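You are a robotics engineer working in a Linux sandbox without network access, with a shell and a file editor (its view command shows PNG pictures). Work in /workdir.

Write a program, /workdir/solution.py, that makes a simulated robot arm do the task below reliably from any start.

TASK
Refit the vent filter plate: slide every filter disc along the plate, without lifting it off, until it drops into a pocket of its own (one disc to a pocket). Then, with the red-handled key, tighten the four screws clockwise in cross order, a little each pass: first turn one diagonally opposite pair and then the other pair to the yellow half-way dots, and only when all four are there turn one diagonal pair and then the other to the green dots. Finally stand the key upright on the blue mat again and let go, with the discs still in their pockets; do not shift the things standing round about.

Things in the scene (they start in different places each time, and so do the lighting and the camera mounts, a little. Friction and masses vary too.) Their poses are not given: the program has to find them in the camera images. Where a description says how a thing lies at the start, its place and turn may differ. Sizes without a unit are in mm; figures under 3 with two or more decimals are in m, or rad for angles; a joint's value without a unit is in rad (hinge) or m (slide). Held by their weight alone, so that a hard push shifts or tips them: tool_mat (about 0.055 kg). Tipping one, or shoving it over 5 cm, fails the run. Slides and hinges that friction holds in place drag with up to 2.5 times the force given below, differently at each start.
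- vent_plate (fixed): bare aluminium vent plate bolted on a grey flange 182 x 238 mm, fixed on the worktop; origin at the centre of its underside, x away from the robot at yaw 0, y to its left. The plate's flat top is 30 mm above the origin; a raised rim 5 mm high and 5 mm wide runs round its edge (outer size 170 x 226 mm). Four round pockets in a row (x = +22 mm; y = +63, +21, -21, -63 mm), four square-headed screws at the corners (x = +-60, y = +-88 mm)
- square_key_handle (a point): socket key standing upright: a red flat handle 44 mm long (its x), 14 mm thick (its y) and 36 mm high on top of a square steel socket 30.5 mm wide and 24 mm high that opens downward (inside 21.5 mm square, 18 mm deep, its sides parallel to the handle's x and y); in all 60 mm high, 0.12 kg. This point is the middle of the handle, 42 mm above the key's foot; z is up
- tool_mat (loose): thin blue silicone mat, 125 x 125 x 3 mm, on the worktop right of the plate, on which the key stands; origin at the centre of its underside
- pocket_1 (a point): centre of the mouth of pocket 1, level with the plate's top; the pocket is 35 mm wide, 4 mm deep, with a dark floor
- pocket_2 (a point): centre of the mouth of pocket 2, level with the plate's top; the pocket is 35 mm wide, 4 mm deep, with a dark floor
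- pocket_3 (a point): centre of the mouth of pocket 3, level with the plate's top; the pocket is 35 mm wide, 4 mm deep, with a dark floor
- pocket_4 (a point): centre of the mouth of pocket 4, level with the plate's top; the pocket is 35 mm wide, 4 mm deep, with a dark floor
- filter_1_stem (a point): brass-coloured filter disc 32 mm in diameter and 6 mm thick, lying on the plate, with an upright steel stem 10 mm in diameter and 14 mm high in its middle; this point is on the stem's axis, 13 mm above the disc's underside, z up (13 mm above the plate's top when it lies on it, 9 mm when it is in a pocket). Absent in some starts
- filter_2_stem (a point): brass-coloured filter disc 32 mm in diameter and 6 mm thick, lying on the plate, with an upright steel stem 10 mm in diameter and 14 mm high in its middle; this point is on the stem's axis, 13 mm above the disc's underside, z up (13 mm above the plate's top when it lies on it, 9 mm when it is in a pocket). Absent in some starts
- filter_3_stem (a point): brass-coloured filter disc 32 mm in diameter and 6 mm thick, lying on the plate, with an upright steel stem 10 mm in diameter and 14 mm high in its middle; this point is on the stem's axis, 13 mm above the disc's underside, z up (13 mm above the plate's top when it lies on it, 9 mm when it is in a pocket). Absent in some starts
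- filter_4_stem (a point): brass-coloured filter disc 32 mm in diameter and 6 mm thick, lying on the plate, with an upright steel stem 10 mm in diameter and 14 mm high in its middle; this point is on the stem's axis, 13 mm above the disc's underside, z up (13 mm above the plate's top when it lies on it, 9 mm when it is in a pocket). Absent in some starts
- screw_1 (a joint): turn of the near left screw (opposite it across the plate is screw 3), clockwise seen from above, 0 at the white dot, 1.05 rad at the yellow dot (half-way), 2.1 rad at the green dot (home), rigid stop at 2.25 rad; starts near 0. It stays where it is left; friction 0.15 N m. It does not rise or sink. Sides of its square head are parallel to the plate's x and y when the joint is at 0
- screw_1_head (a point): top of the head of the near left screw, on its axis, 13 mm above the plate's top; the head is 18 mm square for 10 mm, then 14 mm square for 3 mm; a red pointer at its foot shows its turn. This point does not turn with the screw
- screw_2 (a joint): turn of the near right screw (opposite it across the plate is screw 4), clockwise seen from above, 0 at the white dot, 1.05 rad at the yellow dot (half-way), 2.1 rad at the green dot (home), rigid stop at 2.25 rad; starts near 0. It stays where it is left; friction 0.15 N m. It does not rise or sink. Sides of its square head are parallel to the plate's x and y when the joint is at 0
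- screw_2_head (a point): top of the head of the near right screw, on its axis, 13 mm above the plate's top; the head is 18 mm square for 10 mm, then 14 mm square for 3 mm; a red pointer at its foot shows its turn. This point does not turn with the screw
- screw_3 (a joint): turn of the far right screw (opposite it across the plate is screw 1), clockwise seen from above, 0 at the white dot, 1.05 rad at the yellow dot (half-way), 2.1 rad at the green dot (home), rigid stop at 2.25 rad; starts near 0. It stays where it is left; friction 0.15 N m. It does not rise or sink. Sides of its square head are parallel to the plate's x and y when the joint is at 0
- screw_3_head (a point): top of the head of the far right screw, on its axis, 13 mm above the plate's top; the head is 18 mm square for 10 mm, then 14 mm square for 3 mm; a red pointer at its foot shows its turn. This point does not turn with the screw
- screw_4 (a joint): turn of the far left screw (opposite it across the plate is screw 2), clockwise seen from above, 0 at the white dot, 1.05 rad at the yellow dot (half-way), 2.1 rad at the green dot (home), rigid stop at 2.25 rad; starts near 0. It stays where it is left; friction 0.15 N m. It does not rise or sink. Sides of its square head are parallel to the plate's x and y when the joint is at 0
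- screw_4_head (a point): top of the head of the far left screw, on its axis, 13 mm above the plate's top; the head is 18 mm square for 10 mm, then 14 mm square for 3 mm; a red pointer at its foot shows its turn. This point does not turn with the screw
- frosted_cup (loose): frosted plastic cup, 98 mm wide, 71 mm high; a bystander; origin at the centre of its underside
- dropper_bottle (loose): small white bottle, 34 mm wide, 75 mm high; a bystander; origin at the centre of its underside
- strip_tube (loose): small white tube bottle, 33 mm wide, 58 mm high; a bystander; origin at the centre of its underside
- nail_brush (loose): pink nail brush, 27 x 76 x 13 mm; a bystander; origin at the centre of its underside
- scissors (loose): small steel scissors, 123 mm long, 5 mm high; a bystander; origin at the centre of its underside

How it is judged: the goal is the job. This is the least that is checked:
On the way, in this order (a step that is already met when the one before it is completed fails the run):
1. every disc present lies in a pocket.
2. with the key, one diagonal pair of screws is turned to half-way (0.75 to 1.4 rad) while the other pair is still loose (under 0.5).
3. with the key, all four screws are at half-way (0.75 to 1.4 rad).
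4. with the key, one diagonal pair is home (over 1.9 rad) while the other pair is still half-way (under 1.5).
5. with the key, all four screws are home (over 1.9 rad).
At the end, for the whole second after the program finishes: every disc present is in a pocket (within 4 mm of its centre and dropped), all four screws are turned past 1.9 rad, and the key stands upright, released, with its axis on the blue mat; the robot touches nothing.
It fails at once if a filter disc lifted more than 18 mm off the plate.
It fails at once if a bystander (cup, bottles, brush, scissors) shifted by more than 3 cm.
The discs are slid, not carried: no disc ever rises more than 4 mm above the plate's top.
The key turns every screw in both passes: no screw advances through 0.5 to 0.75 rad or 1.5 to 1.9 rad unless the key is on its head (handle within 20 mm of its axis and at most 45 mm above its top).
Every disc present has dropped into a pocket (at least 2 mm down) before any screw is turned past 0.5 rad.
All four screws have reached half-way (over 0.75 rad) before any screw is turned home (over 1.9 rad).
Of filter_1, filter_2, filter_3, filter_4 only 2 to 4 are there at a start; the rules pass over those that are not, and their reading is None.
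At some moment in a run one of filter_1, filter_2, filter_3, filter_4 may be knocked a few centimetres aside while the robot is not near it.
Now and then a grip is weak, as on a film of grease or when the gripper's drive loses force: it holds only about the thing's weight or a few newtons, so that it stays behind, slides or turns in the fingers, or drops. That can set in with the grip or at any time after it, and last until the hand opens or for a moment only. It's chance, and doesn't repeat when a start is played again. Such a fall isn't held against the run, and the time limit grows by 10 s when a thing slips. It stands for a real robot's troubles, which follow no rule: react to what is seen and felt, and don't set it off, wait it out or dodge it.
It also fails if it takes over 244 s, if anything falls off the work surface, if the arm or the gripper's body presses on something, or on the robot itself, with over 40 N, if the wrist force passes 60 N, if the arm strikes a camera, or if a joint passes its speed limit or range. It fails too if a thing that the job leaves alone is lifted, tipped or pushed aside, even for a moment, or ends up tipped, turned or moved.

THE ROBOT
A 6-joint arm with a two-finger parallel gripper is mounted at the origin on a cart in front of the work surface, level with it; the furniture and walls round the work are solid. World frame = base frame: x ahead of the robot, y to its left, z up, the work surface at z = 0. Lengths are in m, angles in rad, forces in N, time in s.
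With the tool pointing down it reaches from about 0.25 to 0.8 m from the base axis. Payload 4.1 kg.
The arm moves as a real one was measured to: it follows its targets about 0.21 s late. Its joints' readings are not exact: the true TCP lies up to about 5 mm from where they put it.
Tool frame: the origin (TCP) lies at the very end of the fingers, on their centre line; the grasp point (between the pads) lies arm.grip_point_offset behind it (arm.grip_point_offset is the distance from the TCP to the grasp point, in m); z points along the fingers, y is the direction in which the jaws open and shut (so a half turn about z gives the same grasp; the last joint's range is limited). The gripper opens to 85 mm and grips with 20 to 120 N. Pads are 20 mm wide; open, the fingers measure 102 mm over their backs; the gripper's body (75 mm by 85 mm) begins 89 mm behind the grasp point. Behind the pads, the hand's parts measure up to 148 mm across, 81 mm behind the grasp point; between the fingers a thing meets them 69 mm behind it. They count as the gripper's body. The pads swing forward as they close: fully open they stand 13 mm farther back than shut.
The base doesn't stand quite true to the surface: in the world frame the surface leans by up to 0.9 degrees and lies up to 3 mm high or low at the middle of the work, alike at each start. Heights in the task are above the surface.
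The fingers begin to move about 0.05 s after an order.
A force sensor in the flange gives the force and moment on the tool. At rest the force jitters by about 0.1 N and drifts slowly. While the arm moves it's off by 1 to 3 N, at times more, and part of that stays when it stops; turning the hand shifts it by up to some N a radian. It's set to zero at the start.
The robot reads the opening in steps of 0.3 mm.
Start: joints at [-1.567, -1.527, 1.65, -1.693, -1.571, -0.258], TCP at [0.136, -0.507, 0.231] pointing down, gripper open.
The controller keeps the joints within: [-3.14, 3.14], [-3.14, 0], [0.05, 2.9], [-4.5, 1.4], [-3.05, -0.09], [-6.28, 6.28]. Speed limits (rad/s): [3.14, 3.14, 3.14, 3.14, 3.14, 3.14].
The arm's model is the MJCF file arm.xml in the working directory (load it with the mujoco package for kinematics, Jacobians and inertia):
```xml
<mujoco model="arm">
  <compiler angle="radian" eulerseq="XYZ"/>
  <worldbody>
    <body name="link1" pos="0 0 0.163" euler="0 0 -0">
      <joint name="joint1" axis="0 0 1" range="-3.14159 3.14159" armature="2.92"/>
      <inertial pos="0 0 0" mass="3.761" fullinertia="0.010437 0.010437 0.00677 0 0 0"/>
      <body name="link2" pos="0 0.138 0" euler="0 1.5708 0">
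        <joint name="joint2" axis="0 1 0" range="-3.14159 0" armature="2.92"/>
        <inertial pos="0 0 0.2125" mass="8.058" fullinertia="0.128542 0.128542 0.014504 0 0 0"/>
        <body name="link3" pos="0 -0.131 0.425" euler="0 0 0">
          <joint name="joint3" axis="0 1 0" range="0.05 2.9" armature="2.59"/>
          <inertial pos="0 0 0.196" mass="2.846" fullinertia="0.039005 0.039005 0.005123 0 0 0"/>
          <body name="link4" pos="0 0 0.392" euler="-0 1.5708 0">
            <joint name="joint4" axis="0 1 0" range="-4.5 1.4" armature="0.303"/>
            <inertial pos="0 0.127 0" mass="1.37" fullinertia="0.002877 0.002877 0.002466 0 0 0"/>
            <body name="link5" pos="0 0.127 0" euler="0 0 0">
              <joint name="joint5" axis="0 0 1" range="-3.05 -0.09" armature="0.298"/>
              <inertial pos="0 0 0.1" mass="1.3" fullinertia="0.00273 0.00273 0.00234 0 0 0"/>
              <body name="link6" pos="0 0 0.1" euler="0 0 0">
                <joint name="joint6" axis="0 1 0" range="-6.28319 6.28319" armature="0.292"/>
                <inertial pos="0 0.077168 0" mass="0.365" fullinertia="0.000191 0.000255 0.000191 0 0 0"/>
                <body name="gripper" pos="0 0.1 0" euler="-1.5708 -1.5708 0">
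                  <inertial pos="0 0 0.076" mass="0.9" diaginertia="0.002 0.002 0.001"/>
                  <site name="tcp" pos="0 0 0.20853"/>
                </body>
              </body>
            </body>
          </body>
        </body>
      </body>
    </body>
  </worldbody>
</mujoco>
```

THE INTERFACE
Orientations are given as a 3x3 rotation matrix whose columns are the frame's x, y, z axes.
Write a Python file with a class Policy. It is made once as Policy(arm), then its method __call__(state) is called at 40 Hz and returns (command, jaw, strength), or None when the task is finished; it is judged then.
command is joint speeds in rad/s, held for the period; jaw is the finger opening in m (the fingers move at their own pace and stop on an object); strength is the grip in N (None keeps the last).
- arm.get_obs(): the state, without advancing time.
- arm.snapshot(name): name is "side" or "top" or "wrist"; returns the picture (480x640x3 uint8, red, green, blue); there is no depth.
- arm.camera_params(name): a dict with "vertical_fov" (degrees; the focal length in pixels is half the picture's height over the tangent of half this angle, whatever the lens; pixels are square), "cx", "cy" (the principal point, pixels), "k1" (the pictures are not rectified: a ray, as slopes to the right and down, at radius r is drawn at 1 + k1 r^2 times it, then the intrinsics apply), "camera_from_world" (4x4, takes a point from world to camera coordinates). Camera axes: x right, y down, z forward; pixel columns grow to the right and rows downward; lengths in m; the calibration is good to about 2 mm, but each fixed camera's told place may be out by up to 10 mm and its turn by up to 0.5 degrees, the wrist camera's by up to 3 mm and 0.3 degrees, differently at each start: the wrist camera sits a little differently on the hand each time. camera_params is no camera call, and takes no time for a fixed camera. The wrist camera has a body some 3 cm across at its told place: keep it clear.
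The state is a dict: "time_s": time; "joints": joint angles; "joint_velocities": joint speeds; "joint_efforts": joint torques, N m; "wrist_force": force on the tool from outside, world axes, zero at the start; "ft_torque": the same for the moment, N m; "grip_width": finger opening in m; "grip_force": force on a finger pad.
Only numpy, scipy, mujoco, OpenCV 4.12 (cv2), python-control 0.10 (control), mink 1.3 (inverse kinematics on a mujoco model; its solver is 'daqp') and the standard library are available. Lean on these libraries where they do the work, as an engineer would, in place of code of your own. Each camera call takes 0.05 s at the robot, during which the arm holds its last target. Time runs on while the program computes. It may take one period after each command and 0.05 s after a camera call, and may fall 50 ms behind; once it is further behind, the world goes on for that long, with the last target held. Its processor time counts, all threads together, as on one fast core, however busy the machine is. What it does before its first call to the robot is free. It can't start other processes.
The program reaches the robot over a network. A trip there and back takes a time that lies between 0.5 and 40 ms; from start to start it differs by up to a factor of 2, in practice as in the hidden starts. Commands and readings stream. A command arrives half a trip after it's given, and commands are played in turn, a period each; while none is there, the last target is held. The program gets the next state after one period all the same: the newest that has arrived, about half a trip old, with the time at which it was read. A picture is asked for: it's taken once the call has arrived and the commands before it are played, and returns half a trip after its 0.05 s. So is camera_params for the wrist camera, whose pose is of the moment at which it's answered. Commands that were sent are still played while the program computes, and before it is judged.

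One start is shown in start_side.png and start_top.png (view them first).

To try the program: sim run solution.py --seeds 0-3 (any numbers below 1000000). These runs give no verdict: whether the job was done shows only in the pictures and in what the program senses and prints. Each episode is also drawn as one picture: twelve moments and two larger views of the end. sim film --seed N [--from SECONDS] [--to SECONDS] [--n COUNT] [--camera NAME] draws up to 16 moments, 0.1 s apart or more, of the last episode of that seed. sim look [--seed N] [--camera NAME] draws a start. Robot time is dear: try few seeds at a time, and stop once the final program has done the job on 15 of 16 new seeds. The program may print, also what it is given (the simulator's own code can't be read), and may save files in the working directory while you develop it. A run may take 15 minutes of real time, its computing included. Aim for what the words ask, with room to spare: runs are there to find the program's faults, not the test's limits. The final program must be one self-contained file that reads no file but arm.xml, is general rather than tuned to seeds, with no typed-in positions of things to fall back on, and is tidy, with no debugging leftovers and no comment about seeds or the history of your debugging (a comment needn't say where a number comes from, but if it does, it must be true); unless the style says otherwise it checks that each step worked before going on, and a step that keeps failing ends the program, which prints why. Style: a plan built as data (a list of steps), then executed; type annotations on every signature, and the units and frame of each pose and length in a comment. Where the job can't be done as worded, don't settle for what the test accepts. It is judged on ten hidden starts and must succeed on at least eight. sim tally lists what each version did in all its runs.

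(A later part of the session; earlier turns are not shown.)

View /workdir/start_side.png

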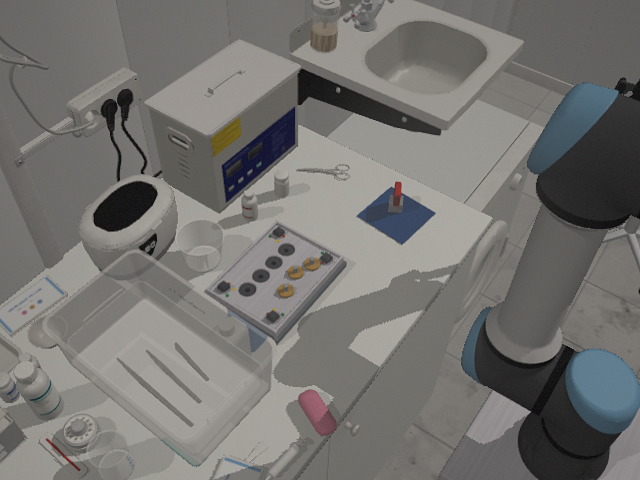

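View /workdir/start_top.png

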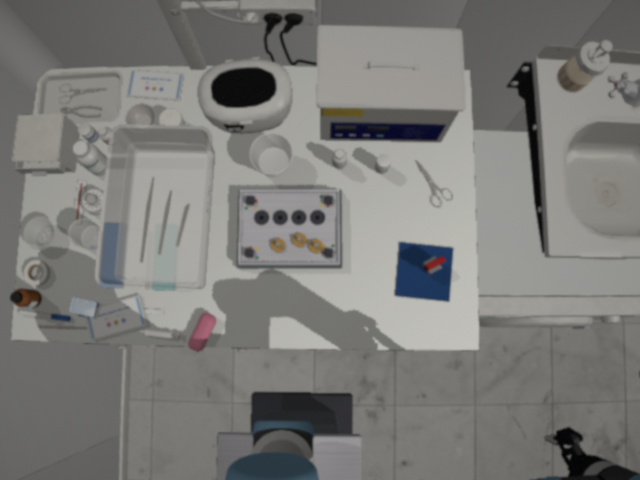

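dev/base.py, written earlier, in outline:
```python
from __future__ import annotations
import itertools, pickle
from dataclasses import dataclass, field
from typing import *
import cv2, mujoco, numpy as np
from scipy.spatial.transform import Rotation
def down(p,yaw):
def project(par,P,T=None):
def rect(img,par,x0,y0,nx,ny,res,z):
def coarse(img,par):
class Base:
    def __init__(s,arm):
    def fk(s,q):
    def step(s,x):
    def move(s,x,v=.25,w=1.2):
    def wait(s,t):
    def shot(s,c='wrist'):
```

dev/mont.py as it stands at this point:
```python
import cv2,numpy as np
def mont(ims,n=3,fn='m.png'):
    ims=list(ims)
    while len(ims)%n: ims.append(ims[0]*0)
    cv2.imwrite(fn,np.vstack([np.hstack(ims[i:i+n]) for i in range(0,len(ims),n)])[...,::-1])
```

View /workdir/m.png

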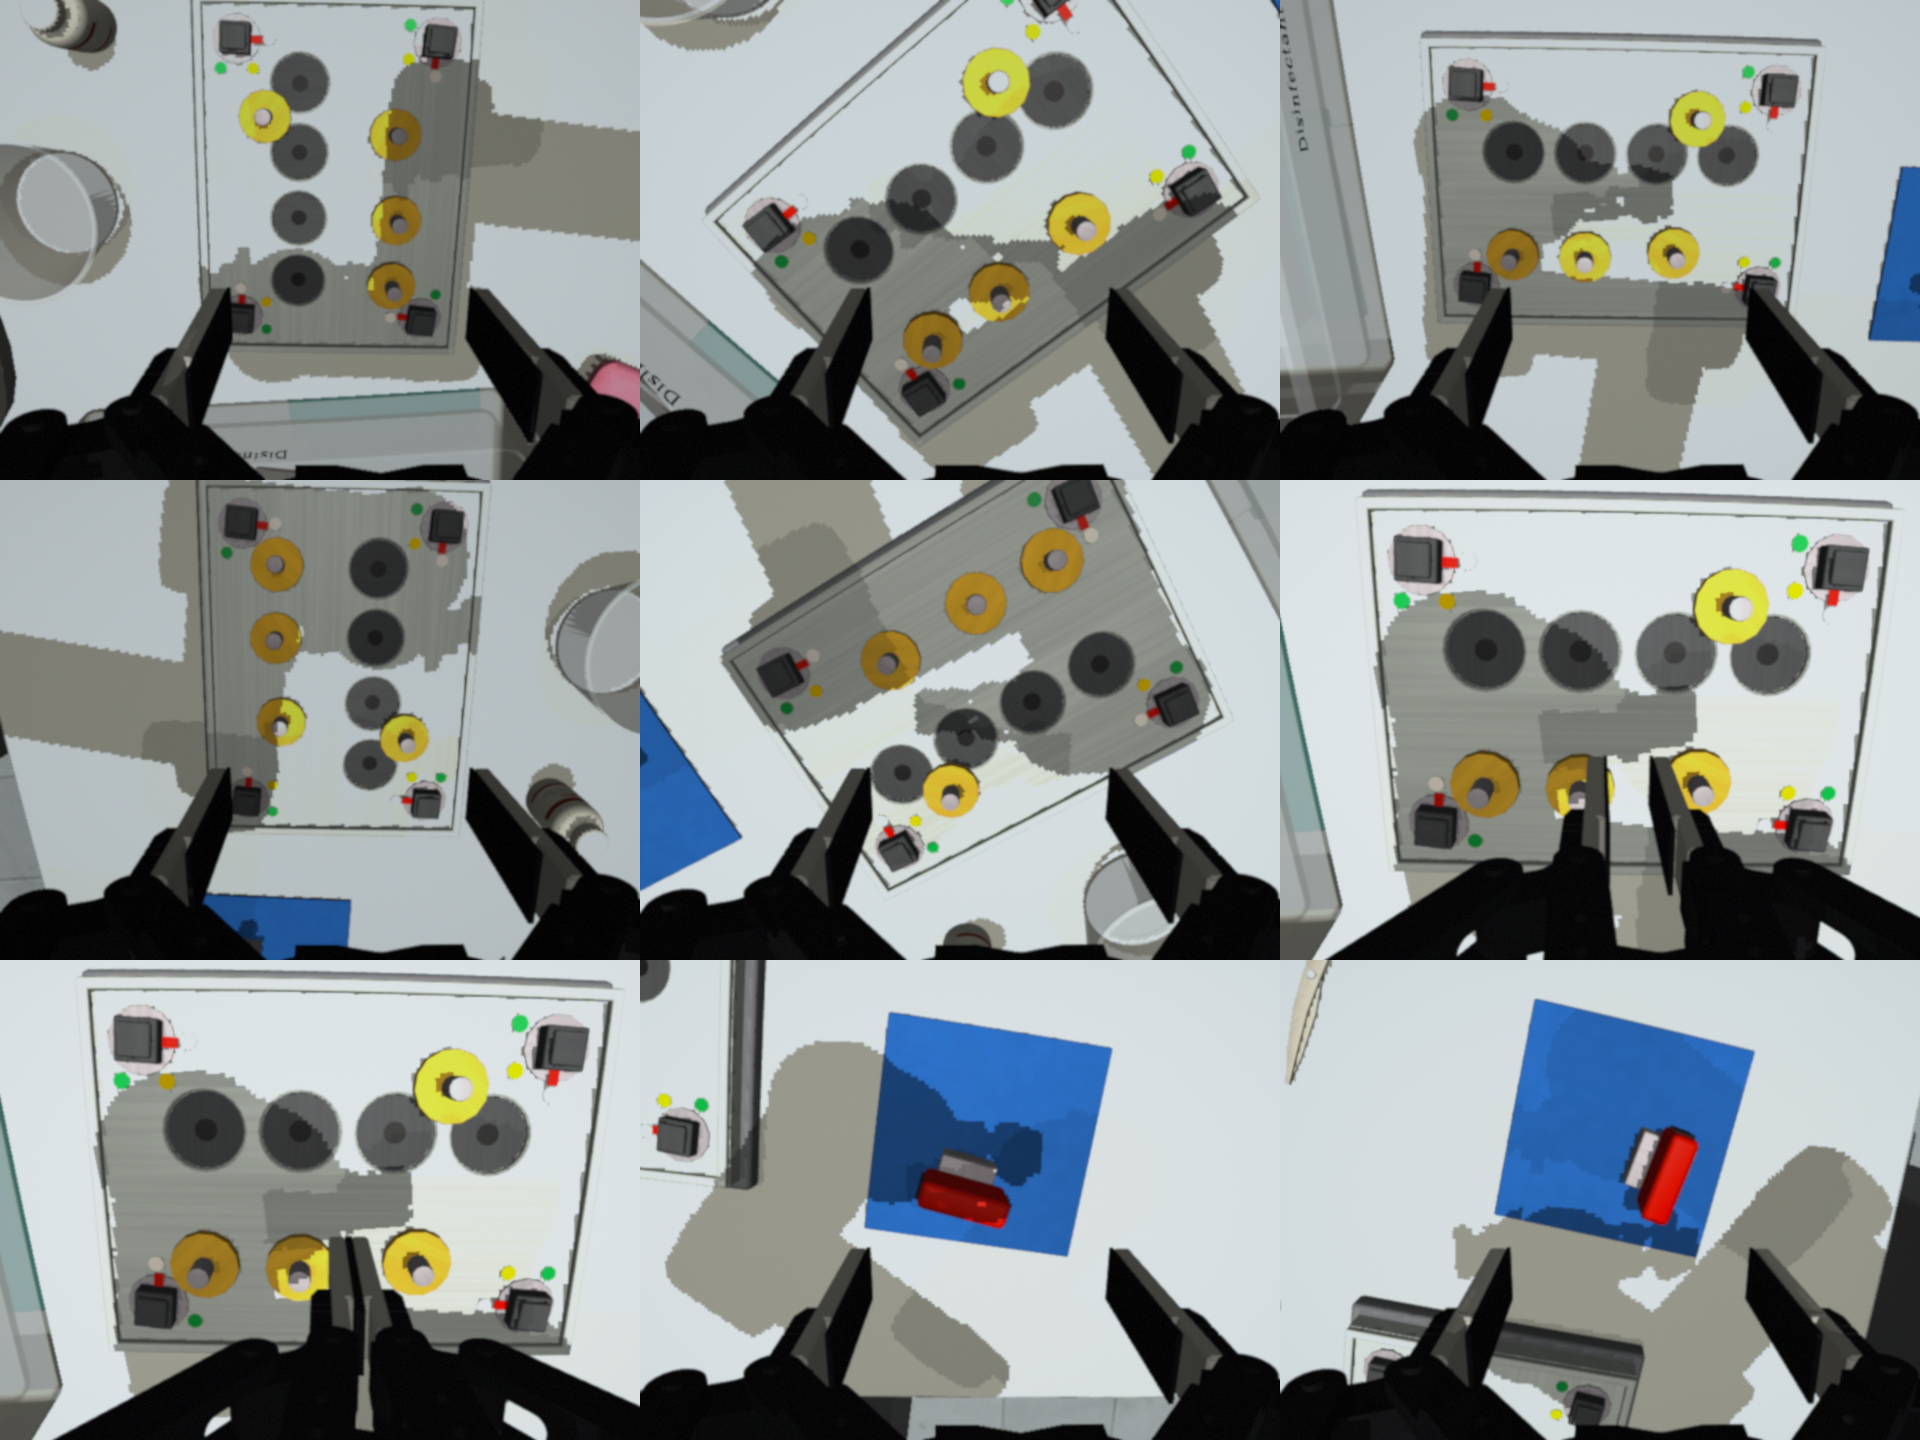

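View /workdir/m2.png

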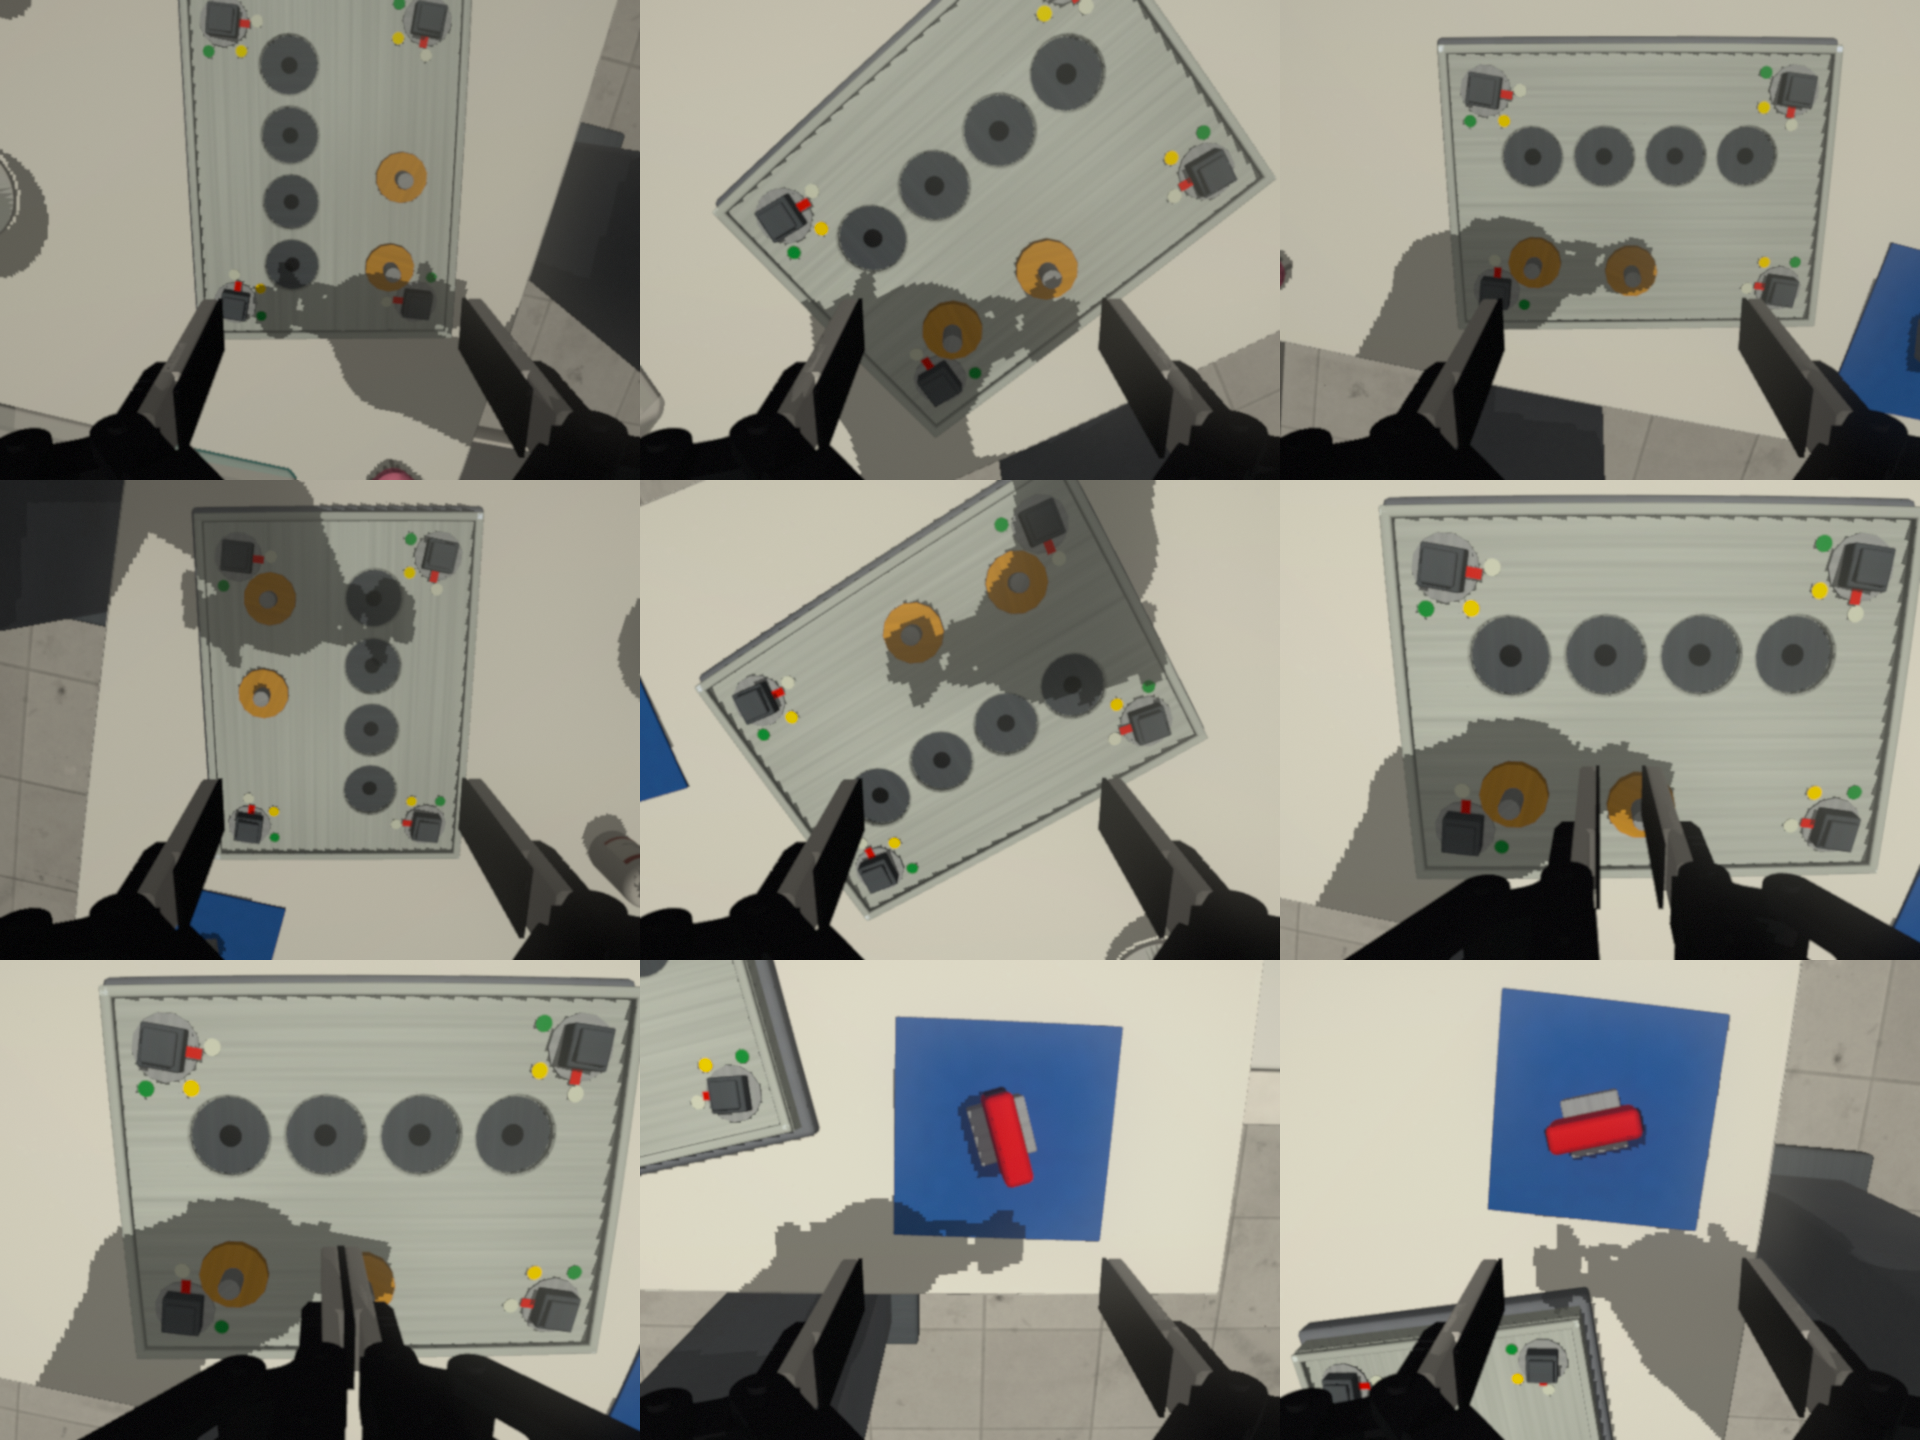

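```bash
cd /workdir; cat > dev/a1.py <<'E'
from base import *
from mont import mont
import glob
from scipy.optimize import least_squares
def se3(v):
    T=np.eye(4);T[:3,:3]=Rotation.from_rotvec(v[3:]).as_matrix();T[:3,3]=v[:3];return T
def dots(r,z=0):
    return np.array([[*(SCR[k]+r*np.array([np.cos(k*np.pi/2-t),np.sin(k*np.pi/2-t)])),z] for t in(1.05,2.1) for k in range(4)])
def blobs(img):
    f=img.astype(np.float32);r,g,b=f[...,0],f[...,1],f[...,2];m=f.max(2)+10
    out=[]
    for sc,th in(((np.minimum(r,g)-b)/m,.35),((g-np.maximum(r,b))/m,.2)):
        n,l,st,c=cv2.connectedComponentsWithStats((sc>th).astype(np.uint8))
        out.append(np.array([c[i] for i in range(1,n) if 40<st[i,4]<330 and st[i,4]>.66*max(st[i,2:4])**2]+[[-99,-99]]))
    return out
for fn in sorted(glob.glob('data/p1_*')):
    S,L=pickle.load(open(fn,'rb'));(v,x,y,a),mat=coarse(S[0]['img'],S[0]['par'])
    W=S[2:8];M=np.linalg.inv(W[0]['T'])@np.linalg.inv(W[0]['par']['camera_from_world'])
    B=[blobs(s['img']) for s in W]
    p=np.r_[x,y,.03,0,0,a,np.zeros(6),.021]
    def pr(p,s):return project(s['par'],dots(p[12]),np.linalg.inv(se3(p[6:12]))@s['par']['camera_from_world']@se3(p[:6]))
    for gate in(50,5):
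        O=[]
        for s,b in zip(W,B):
            u=pr(p,s);o=np.array([b[i//4][np.linalg.norm(b[i//4]-u[i],axis=1).argmin()] for i in range(8)]);O.append((o,np.linalg.norm(o-u,axis=1)<gate))
        f=lambda p:np.concatenate([(pr(p,s)-o)[k].ravel() for s,(o,k) in zip(W,O)]+[p[6:9]/.002*.3,p[9:12]/.003*.3])
        r=least_squares(f,p,loss='soft_l1',f_scale=.5,x_scale=.01);p=r.x
    print(fn,x,y,a,'\n',p*1e3,'\n sd',np.sqrt(np.diag(np.linalg.inv(r.jac.T@r.jac)))*300,r.fun.std())
    for s,(o,k) in zip(W,O):e=(pr(p,s)-o)[k];print(k.sum(),e.mean(0),e.std(0),(s['T'][:3,3]-s['x'][:3])*1e3)
t=np.array([l['time_s'] for l in L])
for l in L[100:190:2]:print(round(l['time_s'],3),l['x'][:3]*1e3,(l['p']-l['x'][:3])*1e3,l['wrist_force'],l['ft_torque'])
for l in L[190::20]:print(round(l['time_s'],3),l['x'],l['wrist_force'],l['ft_torque'],l['grip_width'],l['grip_force'])
print(M)
E
python dev/a1.py
```

```text
data/p1_496.pkl 0.496 -0.03200000000000003 0.20943951023931956 
 [503.0168 -46.5903  29.9665   9.7512  -4.0731 213.9616   1.4999  -1.9981  -0.4583  -0.1207   0.1988  -0.1673  19.4799] 
 sd [0.0585 0.0486 2.055  1.4262 1.6837 3.0338 0.2993 0.5617 1.9841 0.6628 1.0819 2.9031 0.0523] 0.18936865325615623
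6 [ 0.2746 -0.0657] [0.0511 0.3823] [-0.0026 -0.0003 -0.0021]
6 [-0.1584 -0.0382] [0.1016 0.0686] [0.0028 0.0041 0.0096]
7 [-0.1038  0.1094] [0.0741 0.0372] [0.0082 0.0031 0.0029]
6 [-0.0347 -0.1834] [0.0564 0.0525] [0.0023 0.002  0.0034]
7 [-0.0819  0.1801] [0.0643 0.1364] [0.0021 0.0024 0.007 ]
6 [ 0.1525 -0.1062] [0.0852 0.0821] [0.0011 0.0018 0.0002]
data/p1_516.pkl 0.516 0.014000000000000012 0.20943951023931956 
 [517.6903  14.1807  32.3858   9.5442  -3.8974 173.2577  -1.5381  -0.7761  -0.1999   0.6252   0.7383   0.3581  19.502 ] 
 sd [0.038  0.0434 2.0127 1.3541 1.6238 3.0395 0.2895 0.5502 1.9439 0.6559 1.069  2.9136 0.0462] 0.1782503094332193
7 [0.2713 0.0512] [0.0622 0.0817] [0.0011 0.0015 0.0007]
6 [-0.1478 -0.0704] [0.0875 0.0565] [0.0045 0.005  0.0068]
6 [-0.0768  0.0927] [0.0449 0.0588] [ 0.0028  0.0053 -0.0016]
7 [-0.091  -0.2201] [0.0821 0.0643] [ 0.0011 -0.0023  0.0058]
7 [-0.107   0.2335] [0.1011 0.0836] [-0.001   0.0035  0.0001]
6 [ 0.1882 -0.0915] [0.1945 0.1244] [0.0022 0.0054 0.0042]
data/p1_576.pkl 0.5760000000000001 -0.13200000000000006 -0.20943951023931956 
 [ 567.3496 -136.6811   28.2357   11.2031   -1.7715 -218.3804   -0.6956   -3.1051   -0.6108   -1.1713   -2.6408   -0.5847   19.4746] 
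 sd [0.0407 0.0516 2.0936 1.4975 1.6859 3.0912 0.3152 0.5756 2.0214 0.6802 1.1258 2.9526 0.053 ] 0.19566956578329772
7 [ 0.3195 -0.0049] [0.073  0.0756] [-0.003  -0.0086  0.0034]
7 [-0.1891  0.0203] [0.0436 0.0629] [ 0.0028 -0.0032  0.0064]
7 [-0.0785  0.0937] [0.1273 0.0856] [ 0.0006  0.0022 -0.0053]
7 [-0.1207 -0.185 ] [0.0856 0.065 ] [-0.0025 -0.0058 -0.0001]
7 [-0.0809  0.2398] [0.1015 0.1   ] [ 0.0041 -0.0047  0.0112]
5 [ 0.2623 -0.2173] [0.0443 0.0604] [ 0.0016 -0.0058  0.004 ]
data/p1_586.pkl 0.5860000000000001 0.026000000000000023 -0.10471975511965978 
 [ 587.6025   24.5556   29.315     8.9909   -2.6963 -121.9728   -1.1974    1.0684    0.2703   -1.3593   -1.0572   -0.1019   19.5024] 
 sd [0.0407 0.049  2.0213 1.6133 1.8201 3.0452 0.3129 0.5585 1.9518 0.7109 1.1407 2.9078 0.0546] 0.18017185801711266
6 [ 0.2832 -0.0499] [0.0769 0.0513] [ 0.001  -0.0035  0.0019]
6 [-0.1484  0.0328] [0.0817 0.0947] [0.0048 0.0024 0.0084]
4 [-0.058   0.2386] [0.1099 0.1161] [ 0.0022  0.0023 -0.0044]
6 [-0.1122 -0.2059] [0.0944 0.0697] [ 0.0005  0.0004 -0.0026]
7 [-0.0552  0.2252] [0.0605 0.0931] [0.0033 0.0018 0.0074]
5 [ 0.1248 -0.2026] [0.0589 0.0524] [0.0023 0.006  0.0067]
2.875 [579.9007  35.8963 171.1053] [-20.1138 -26.1231   3.1351] [0.7386 0.198  0.0339] [ 0.0487 -0.1038 -0.0293]
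2.925 [582.5999  39.1971 170.7403] [-17.2236 -22.2871   2.6549] [ 2.1745 -0.1842  0.2462] [ 0.0521 -0.1231 -0.0288]
2.975 [584.6633  41.7204 170.4613] [-14.4459 -18.6131   2.1998] [ 1.8979 -0.3157  0.1373] [ 0.0382 -0.1108 -0.0262]
3.025 [586.1537  43.5429 170.2598] [-11.8009 -15.1499   1.7747] [1.3185 0.0335 0.0785] [ 0.0376 -0.0904 -0.0346]
3.075 [587.1457  44.756  170.1256] [ -9.341  -11.9578   1.3834] [ 0.855   0.6632 -0.5271] [ 0.0589 -0.0654 -0.0195]
3.125 [587.7269  45.4667 170.047 ] [-7.1262 -9.0936  1.0366] [ 1.071  -0.3925  0.2965] [ 0.0473 -0.0893 -0.0242]
3.175 [587.9976  45.7977 170.0104] [-5.1972 -6.6098  0.7397] [ 1.1978 -0.6522  0.5269] [ 0.0167 -0.0819 -0.0273]
3.225 [588.0718  45.8885 170.0004] [-3.6016 -4.5642  0.5664] [ 1.2343 -0.1683  0.6337] [ 0.0105 -0.0855 -0.0262]
3.275 [588.0747  45.8921 170.    ] [-2.3856 -3.0246  0.3479] [0.4566 0.1834 0.3547] [ 0.0143 -0.0496 -0.0111]
3.325 [588.0747  45.8921 170.    ] [-1.5615 -1.9587  0.2028] [ 0.6388 -0.1694  0.4468] [ 0.0049 -0.047  -0.0216]
3.375 [588.0747  45.8921 170.    ] [-1.0081 -1.2483  0.1179] [ 0.6945 -0.1051  0.0535] [-0.0037 -0.0543 -0.0242]
3.425 [588.0747  45.8921 170.    ] [-0.6418 -0.7896  0.0651] [ 0.553  -0.22   -0.3668] [-0.0129 -0.0395 -0.0286]
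3.475 [588.0747  45.8921 170.    ] [-0.4072 -0.495   0.0427] [ 0.6134 -0.3369 -0.4205] [-0.0246 -0.0367 -0.0276]
3.525 [588.0747  45.8921 170.    ] [-0.2568 -0.309   0.0302] [ 0.8164 -0.1058 -0.4695] [-0.0224 -0.0337 -0.0228]
3.575 [588.0747  45.8921 170.    ] [-0.158  -0.1916  0.0166] [ 0.8472 -0.3053 -0.2849] [-0.0209 -0.0399 -0.0212]
3.625 [588.0747  45.8921 170.    ] [-0.1038 -0.12    0.0121] [ 0.534  -0.4121 -0.2466] [-0.0245 -0.0359 -0.0318]
3.675 [588.0747  45.8921 170.    ] [-0.0622 -0.0775  0.0064] [ 0.5598 -0.1581 -0.2642] [-0.0271 -0.0311 -0.0294]
3.725 [588.0747  45.8921 170.    ] [-0.0399 -0.0423  0.0007] [ 0.8988 -0.3729 -0.0685] [-0.0284 -0.0375 -0.03  ]
3.775 [588.0747  45.8921 170.    ] [-0.0262 -0.0273  0.0018] [ 0.6833 -0.4348 -0.3927] [-0.0338 -0.0257 -0.0302]
3.825 [588.0747  45.8921 170.    ] [-0.0169 -0.0217 -0.0005] [ 0.625  -0.3646 -0.3719] [-0.0282 -0.0333 -0.0225]
3.875 [588.0747  45.8921 170.    ] [-0.0082 -0.0091  0.0041] [ 0.8002 -0.5026 -0.2749] [-0.0394 -0.0327 -0.0263]
3.925 [588.0747  45.8921 170.    ] [-0.0033 -0.0098  0.003 ] [ 0.559  -0.4436 -0.2951] [-0.0366 -0.0323 -0.0278]
3.975 [588.0747  45.8921 170.    ] [ 0.001  -0.0035  0.0087] [ 0.7145 -0.433  -0.2452] [-0.0378 -0.0263 -0.0249]
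4.025 [588.0747  45.8921 170.    ] [ 0.001  -0.0035  0.0087] [ 0.6449 -0.4901 -0.2009] [-0.0367 -0.0371 -0.028 ]
4.125 [588.0685  45.89   169.9728] [0.0067 0.0057 0.0291] [ 0.7387 -0.2297 -0.159 ] [-0.0384 -0.0298 -0.0291]
4.175 [587.9245  45.8405 169.3403] [0.1513 0.0481 0.6615] [ 0.5845 -0.4641 -0.1208] [-0.0411 -0.0256 -0.0289]
4.225 [587.4544  45.6789 167.2762] [0.6212 0.2027 2.6838] [ 0.672  -0.4674 -0.0787] [-0.0438 -0.0314 -0.0335]
4.275 [586.5662  45.3736 163.3757] [1.4715 0.4581 6.3231] [ 0.553  -0.1094  0.1181] [-0.0298 -0.0435 -0.0428]
4.325 [585.2526  44.9221 157.6077] [ 2.6383  0.8241 11.2697] [ 1.0545 -0.1138  0.8659] [-0.0054 -0.0686 -0.0348]
4.375 [583.5739  44.345  150.236 ] [ 3.9291  1.2793 16.8259] [ 1.5728 -0.5832  1.0722] [-0.0074 -0.0826 -0.042 ]
4.425 [581.6392  43.68   141.7405] [ 5.2574  1.7031 22.3342] [1.805  0.0165 1.4115] [ 0.0126 -0.1002 -0.0294]
4.475 [579.5893  42.9754 132.7389] [ 6.3798  2.0569 26.9491] [0.6823 1.0629 0.7801] [ 0.0153 -0.0677 -0.0358]
4.525 [577.5782  42.2841 123.9076] [ 7.1558  2.2942 30.064 ] [-0.113  -0.2087  1.2181] [-0.0101 -0.0558 -0.0306]
4.575 [575.7554  41.6576 115.9035] [ 7.4957  2.3839 31.2842] [0.9926 0.2627 1.0336] [ 0.0167 -0.0482 -0.0222]
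4.625 [574.2483  41.1396 109.2854] [ 7.3428  2.3144 30.422 ] [1.3746 0.6505 0.3078] [ 0.0121 -0.0392 -0.017 ]
4.675 [573.1437  40.7599 104.4348] [ 6.6975  2.0946 27.5828] [ 0.547   0.0215 -0.6018] [-0.0056  0.0067 -0.0034]
4.725 [572.4703  40.5284 101.4778] [ 5.6484  1.7587 23.1435] [-0.1044 -0.2451  0.1642] [-0.0312  0.0189  0.0072]
4.775 [572.1808  40.4289 100.2065] [ 4.3526  1.3556 17.7947] [-1.5386 -0.4619 -0.2769] [-0.0137  0.0067  0.007 ]
4.825 [572.1337  40.4127 100.    ] [ 3.0522  0.9639 12.5142] [-1.2947 -0.0018 -1.3782] [-0.0246  0.0551  0.0163]
4.875 [572.1337  40.4127 100.    ] [2.0085 0.6518 8.3389] [-1.7127 -0.245  -0.6039] [-0.0335  0.0543  0.0303]
4.925 [572.1337  40.4127 100.    ] [1.2821 0.4317 5.4081] [-0.9622 -0.1714 -0.8169] [-0.029   0.0626  0.0313]
4.975 [572.1337  40.4127 100.    ] [0.8082 0.2791 3.461 ] [-1.2528 -0.2191 -0.5681] [-0.029   0.0572  0.023 ]
5.025 [572.1337  40.4127 100.    ] [0.5709 0.1691 2.2602] [-0.5931  0.0133  0.049 ] [-0.0082  0.0221  0.0218]
5.075 [572.1337  40.4127 100.    ] [0.335  0.1133 1.407 ] [-0.6827  0.0641  0.0291] [-0.0154  0.0414  0.0149]
5.125 [572.1337  40.4127 100.    ] [0.2045 0.0672 0.8829] [-0.3084 -0.4607  0.2206] [-0.0299  0.0358  0.0248]
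5.175 [ 0.5721  0.0404  0.1    -0.8047] [-0.5274 -0.5804  0.4612] [-0.0334  0.0305  0.0251] 0.085089 0.0
5.733 [ 0.5721  0.0404  0.1003 -0.8012] [-0.3684 -0.7929  0.1809] [-0.0426  0.0166  0.007 ] 0.085089 0.0
6.233 [ 0.5661  0.0282  0.1497 -0.1083] [-1.7165 -1.5341 -0.1248] [-0.1252  0.0491  0.0521] 0.085089 0.0
6.733 [ 0.5661  0.0281  0.15   -0.1047] [-1.1387 -2.4319 -0.1333] [-0.1558  0.06    0.0799] 0.085089 0.0
7.283 [ 0.5663  0.0278  0.1502 -0.0856] [-1.2182 -2.4757 -0.3987] [-0.1535  0.0644  0.0839] 0.085089 0.0
7.783 [0.5747 0.0175 0.1596 0.6525] [-1.2251 -2.8341  0.0079] [-0.1628  0.0975  0.124 ] 0.085089 0.0
8.283 [0.5836 0.0065 0.1696 1.4359] [ 0.1568 -4.0508 -0.4156] [-0.2591 -0.0271  0.1668] 0.085089 0.0
8.783 [0.5839 0.0061 0.17   1.4653] [ 0.594  -4.0598  0.0815] [-0.2615 -0.0311  0.1562] 0.085089 0.0
9.333 [0.5839 0.0061 0.17   1.4655] [ 0.5806 -4.2095  0.0684] [-0.2646 -0.0411  0.1575] 0.085089 0.0
9.833 [0.5962 0.0115 0.1359 2.1683] [ 0.6879 -4.5325  1.4521] [-0.2846 -0.0427  0.1484] 0.085089 0.0
10.333 [0.602  0.014  0.12   2.4953] [ 2.4508 -3.3506  0.3857] [-0.2185 -0.1671  0.1155] 0.085089 0.0
10.833 [0.602  0.014  0.12   2.4953] [ 2.5035 -3.3637  0.2707] [-0.2159 -0.1551  0.1112] 0.085089 0.0
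11.383 [0.6008 0.0144 0.1184 2.4114] [ 2.626  -3.0292  0.151 ] [-0.2071 -0.1523  0.1122] 0.085089 0.0
11.883 [0.5911 0.0182 0.1049 1.7109] [ 2.2355 -4.6945  0.7315] [-0.2619 -0.1369  0.1528] 0.085089 0.0
12.383 [0.5762 0.0241 0.0841 0.6294] [ 0.825  -4.5765  1.0931] [-0.2573 -0.0202  0.1673] 0.085089 0.0
12.883 [ 0.5671  0.0277  0.0713 -0.0363] [-1.3226 -2.8069 -0.1564] [-0.1702  0.0704  0.11  ] 0.085089 0.0
13.383 [ 0.5661  0.0281  0.07   -0.1047] [-1.0842 -2.3004  0.0035] [-0.1356  0.0671  0.0818] 0.085089 0.0
13.883 [ 0.5661  0.0281  0.07   -0.1047] [-1.1723 -2.1117  0.031 ] [-0.1419  0.0593  0.0896] 0.085089 0.0
14.442 [ 0.5661  0.0281  0.07   -0.1047] [-1.0862 -2.2882 -0.2416] [-0.141   0.0648  0.0811] 0.037968 0.0
14.942 [ 0.5661  0.0281  0.07   -0.1047] [-1.2797 -2.1617 -0.1655] [-0.1463  0.0646  0.086 ] 0.015933 0.0
15.492 [ 0.5661  0.0281  0.07   -0.1047] [-1.1079 -2.2145  0.1006] [-0.1424  0.0669  0.0812] 0.0 0.0
15.992 [ 0.5661  0.0281  0.07   -0.1047] [-1.2005 -2.3183  0.056 ] [-0.1392  0.0709  0.0819] 0.0 0.0
16.542 [ 0.5826  0.0264  0.1199 -0.0177] [-1.1171 -1.967  -0.9534] [-0.1457  0.0741  0.084 ] 0.05085 0.0
17.042 [ 0.5713 -0.0076  0.1272  0.    ] [-0.7645 -1.1097  0.3769] [-0.0177  0.0262  0.0926] 0.085089 0.0
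17.542 [ 0.4965 -0.1788  0.1128  0.    ] [-1.5528 -2.49    0.453 ] [-0.1767  0.0811  0.0898] 0.085089 0.0
18.042 [ 0.4818 -0.2124  0.11    0.    ] [-1.0723 -2.3799  0.3485] [-0.1943  0.1036  0.0938] 0.085089 0.0
18.542 [ 0.4818 -0.2124  0.11    0.    ] [-1.2527 -2.0937  0.055 ] [-0.122   0.0831  0.0896] 0.085089 0.0
19.092 [ 0.4862 -0.2078  0.11   -0.2331] [-1.3596 -2.1486 -0.3988] [-0.1575  0.0919  0.0958] 0.085089 0.0
19.592 [ 0.5047 -0.1879  0.11   -1.2274] [-0.8245 -0.5829 -0.0001] [-0.0543  0.0562  0.0303] 0.085089 0.0
20.092 [ 0.5097 -0.1825  0.11   -1.5   ] [ 0.0092 -0.5835 -0.0681] [-0.0056 -0.0179 -0.0073] 0.085089 0.0
20.592 [ 0.5097 -0.1825  0.11   -1.5   ] [ 0.5071 -0.3606  0.0468] [-0.0225 -0.0294 -0.0214] 0.085089 0.0
[[ 0.0004 -0.9668 -0.2557  0.0761]
 [ 1.      0.0005 -0.0003 -0.0098]
 [ 0.0004 -0.2557  0.9668 -0.1897]
 [ 0.      0.      0.      1.    ]]
```

```bash
cd /workdir; cat > dev/a2.py <<'E'
from base import *
from mont import mont
import glob
from scipy.optimize import least_squares
def se3(v):
    T=np.eye(4);T[:3,:3]=Rotation.from_rotvec(v[3:]).as_matrix();T[:3,3]=v[:3];return T
C={'496':[503.0168,-46.5903,29.9665,9.7512,-4.0731,213.9616,1.4999,-1.9981,-0.4583,-0.1207,0.1988,-0.1673],
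'516':[517.6903,14.1807,32.3858,9.5442,-3.8974,173.2577,-1.5381,-0.7761,-0.1999,0.6252,0.7383,0.3581],
'576':[567.3496,-136.6811,28.2357,11.2031,-1.7715,-218.3804,-0.6956,-3.1051,-0.6108,-1.1713,-2.6408,-0.5847],
'586':[587.6025,24.5556,29.315,8.9909,-2.6963,-121.9728,-1.1974,1.0684,0.2703,-1.3593,-1.0572,-0.1019]}
a=np.arange(48)*np.pi/24;N=np.c_[np.cos(a),np.sin(a)];ims=[]
for k,p in C.items():
    p=np.array(p)/1e3;S,L=pickle.load(open(f'data/p1_{k}.pkl','rb'));V=[]
    for s in S[-2:]:
        f=s['img'].astype(np.float32);m=((f[...,0]-f[...,1:].max(2))/(f.max(2)+10)>.35).astype(np.uint8)
        n,l,st,c=cv2.connectedComponentsWithStats(m);i=1+st[1:,4].argmax();P=np.argwhere(l==i)[:,::-1]
        V.append((s,np.linalg.inv(se3(p[6:12]))@s['par']['camera_from_world']@se3(p[:6]),(P@N.T).max(0),c[i]))
    def res(x):
        r=x[4];B=np.array(list(itertools.product((-.022+r,.022-r),(-.007+r,.007-r),(-.018+r,.018-r))))
        B=Rotation.from_euler('z',x[3]).apply(B)+x[:3];o=[]
        for s,T,h,c in V:
            o.append((project(s['par'],B,T)@N.T+(r*527/(B@T[2,:3]+T[2,3]))[:,None]).max(0)-h+x[5])
        return np.concatenate(o)
    r=min((least_squares(res,[0,-.22,.015,y,.003,0],x_scale=[.01,.01,.01,.3,.003,1],loss='soft_l1') for y in(0,1,2)),key=lambda r:r.cost)
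    print(k,r.x*1e3,r.fun.std(),abs(r.fun).max())
    for s,T,h,c in V:ims.append(cv2.resize(cv2.getRectSubPix(s['img'],(140,140),tuple(c)),None,fx=3,fy=3))
mont(ims,4)
E
python dev/a2.py; for s in 7 8 9 10 11 12 13 14 15 16 17 18; do sim look --seed $s --camera top; done | awk '{print $2}' > l.txt; python -c "
from dev.mont import *
mont([cv2.resize(cv2.imread(f.strip())[90:370,160:520,::-1],None,fx=1.3,fy=1.3) for f in open('l.txt')],4,'m2.png')"
```

View /workdir/m.png

View /workdir/m2.png

```text
496 [-108.2565 -219.2413   15.9849 3194.8793    3.7572 -959.4938] 0.6637913168972834 2.3123007337572217
516 [  56.5307 -264.7644   14.9284 1844.5118    3.9681 -788.8225] 0.8787413156002976 4.7190160087848385
576 [ -50.1381 -253.337    16.1684  485.0801    3.7668 -710.2299] 0.6970217919071351 3.9247345149297486
586 [ -70.0211 -237.9218   15.2586 1408.724     4.0402 -731.513 ] 0.595485791800312 1.6051893882090678
```

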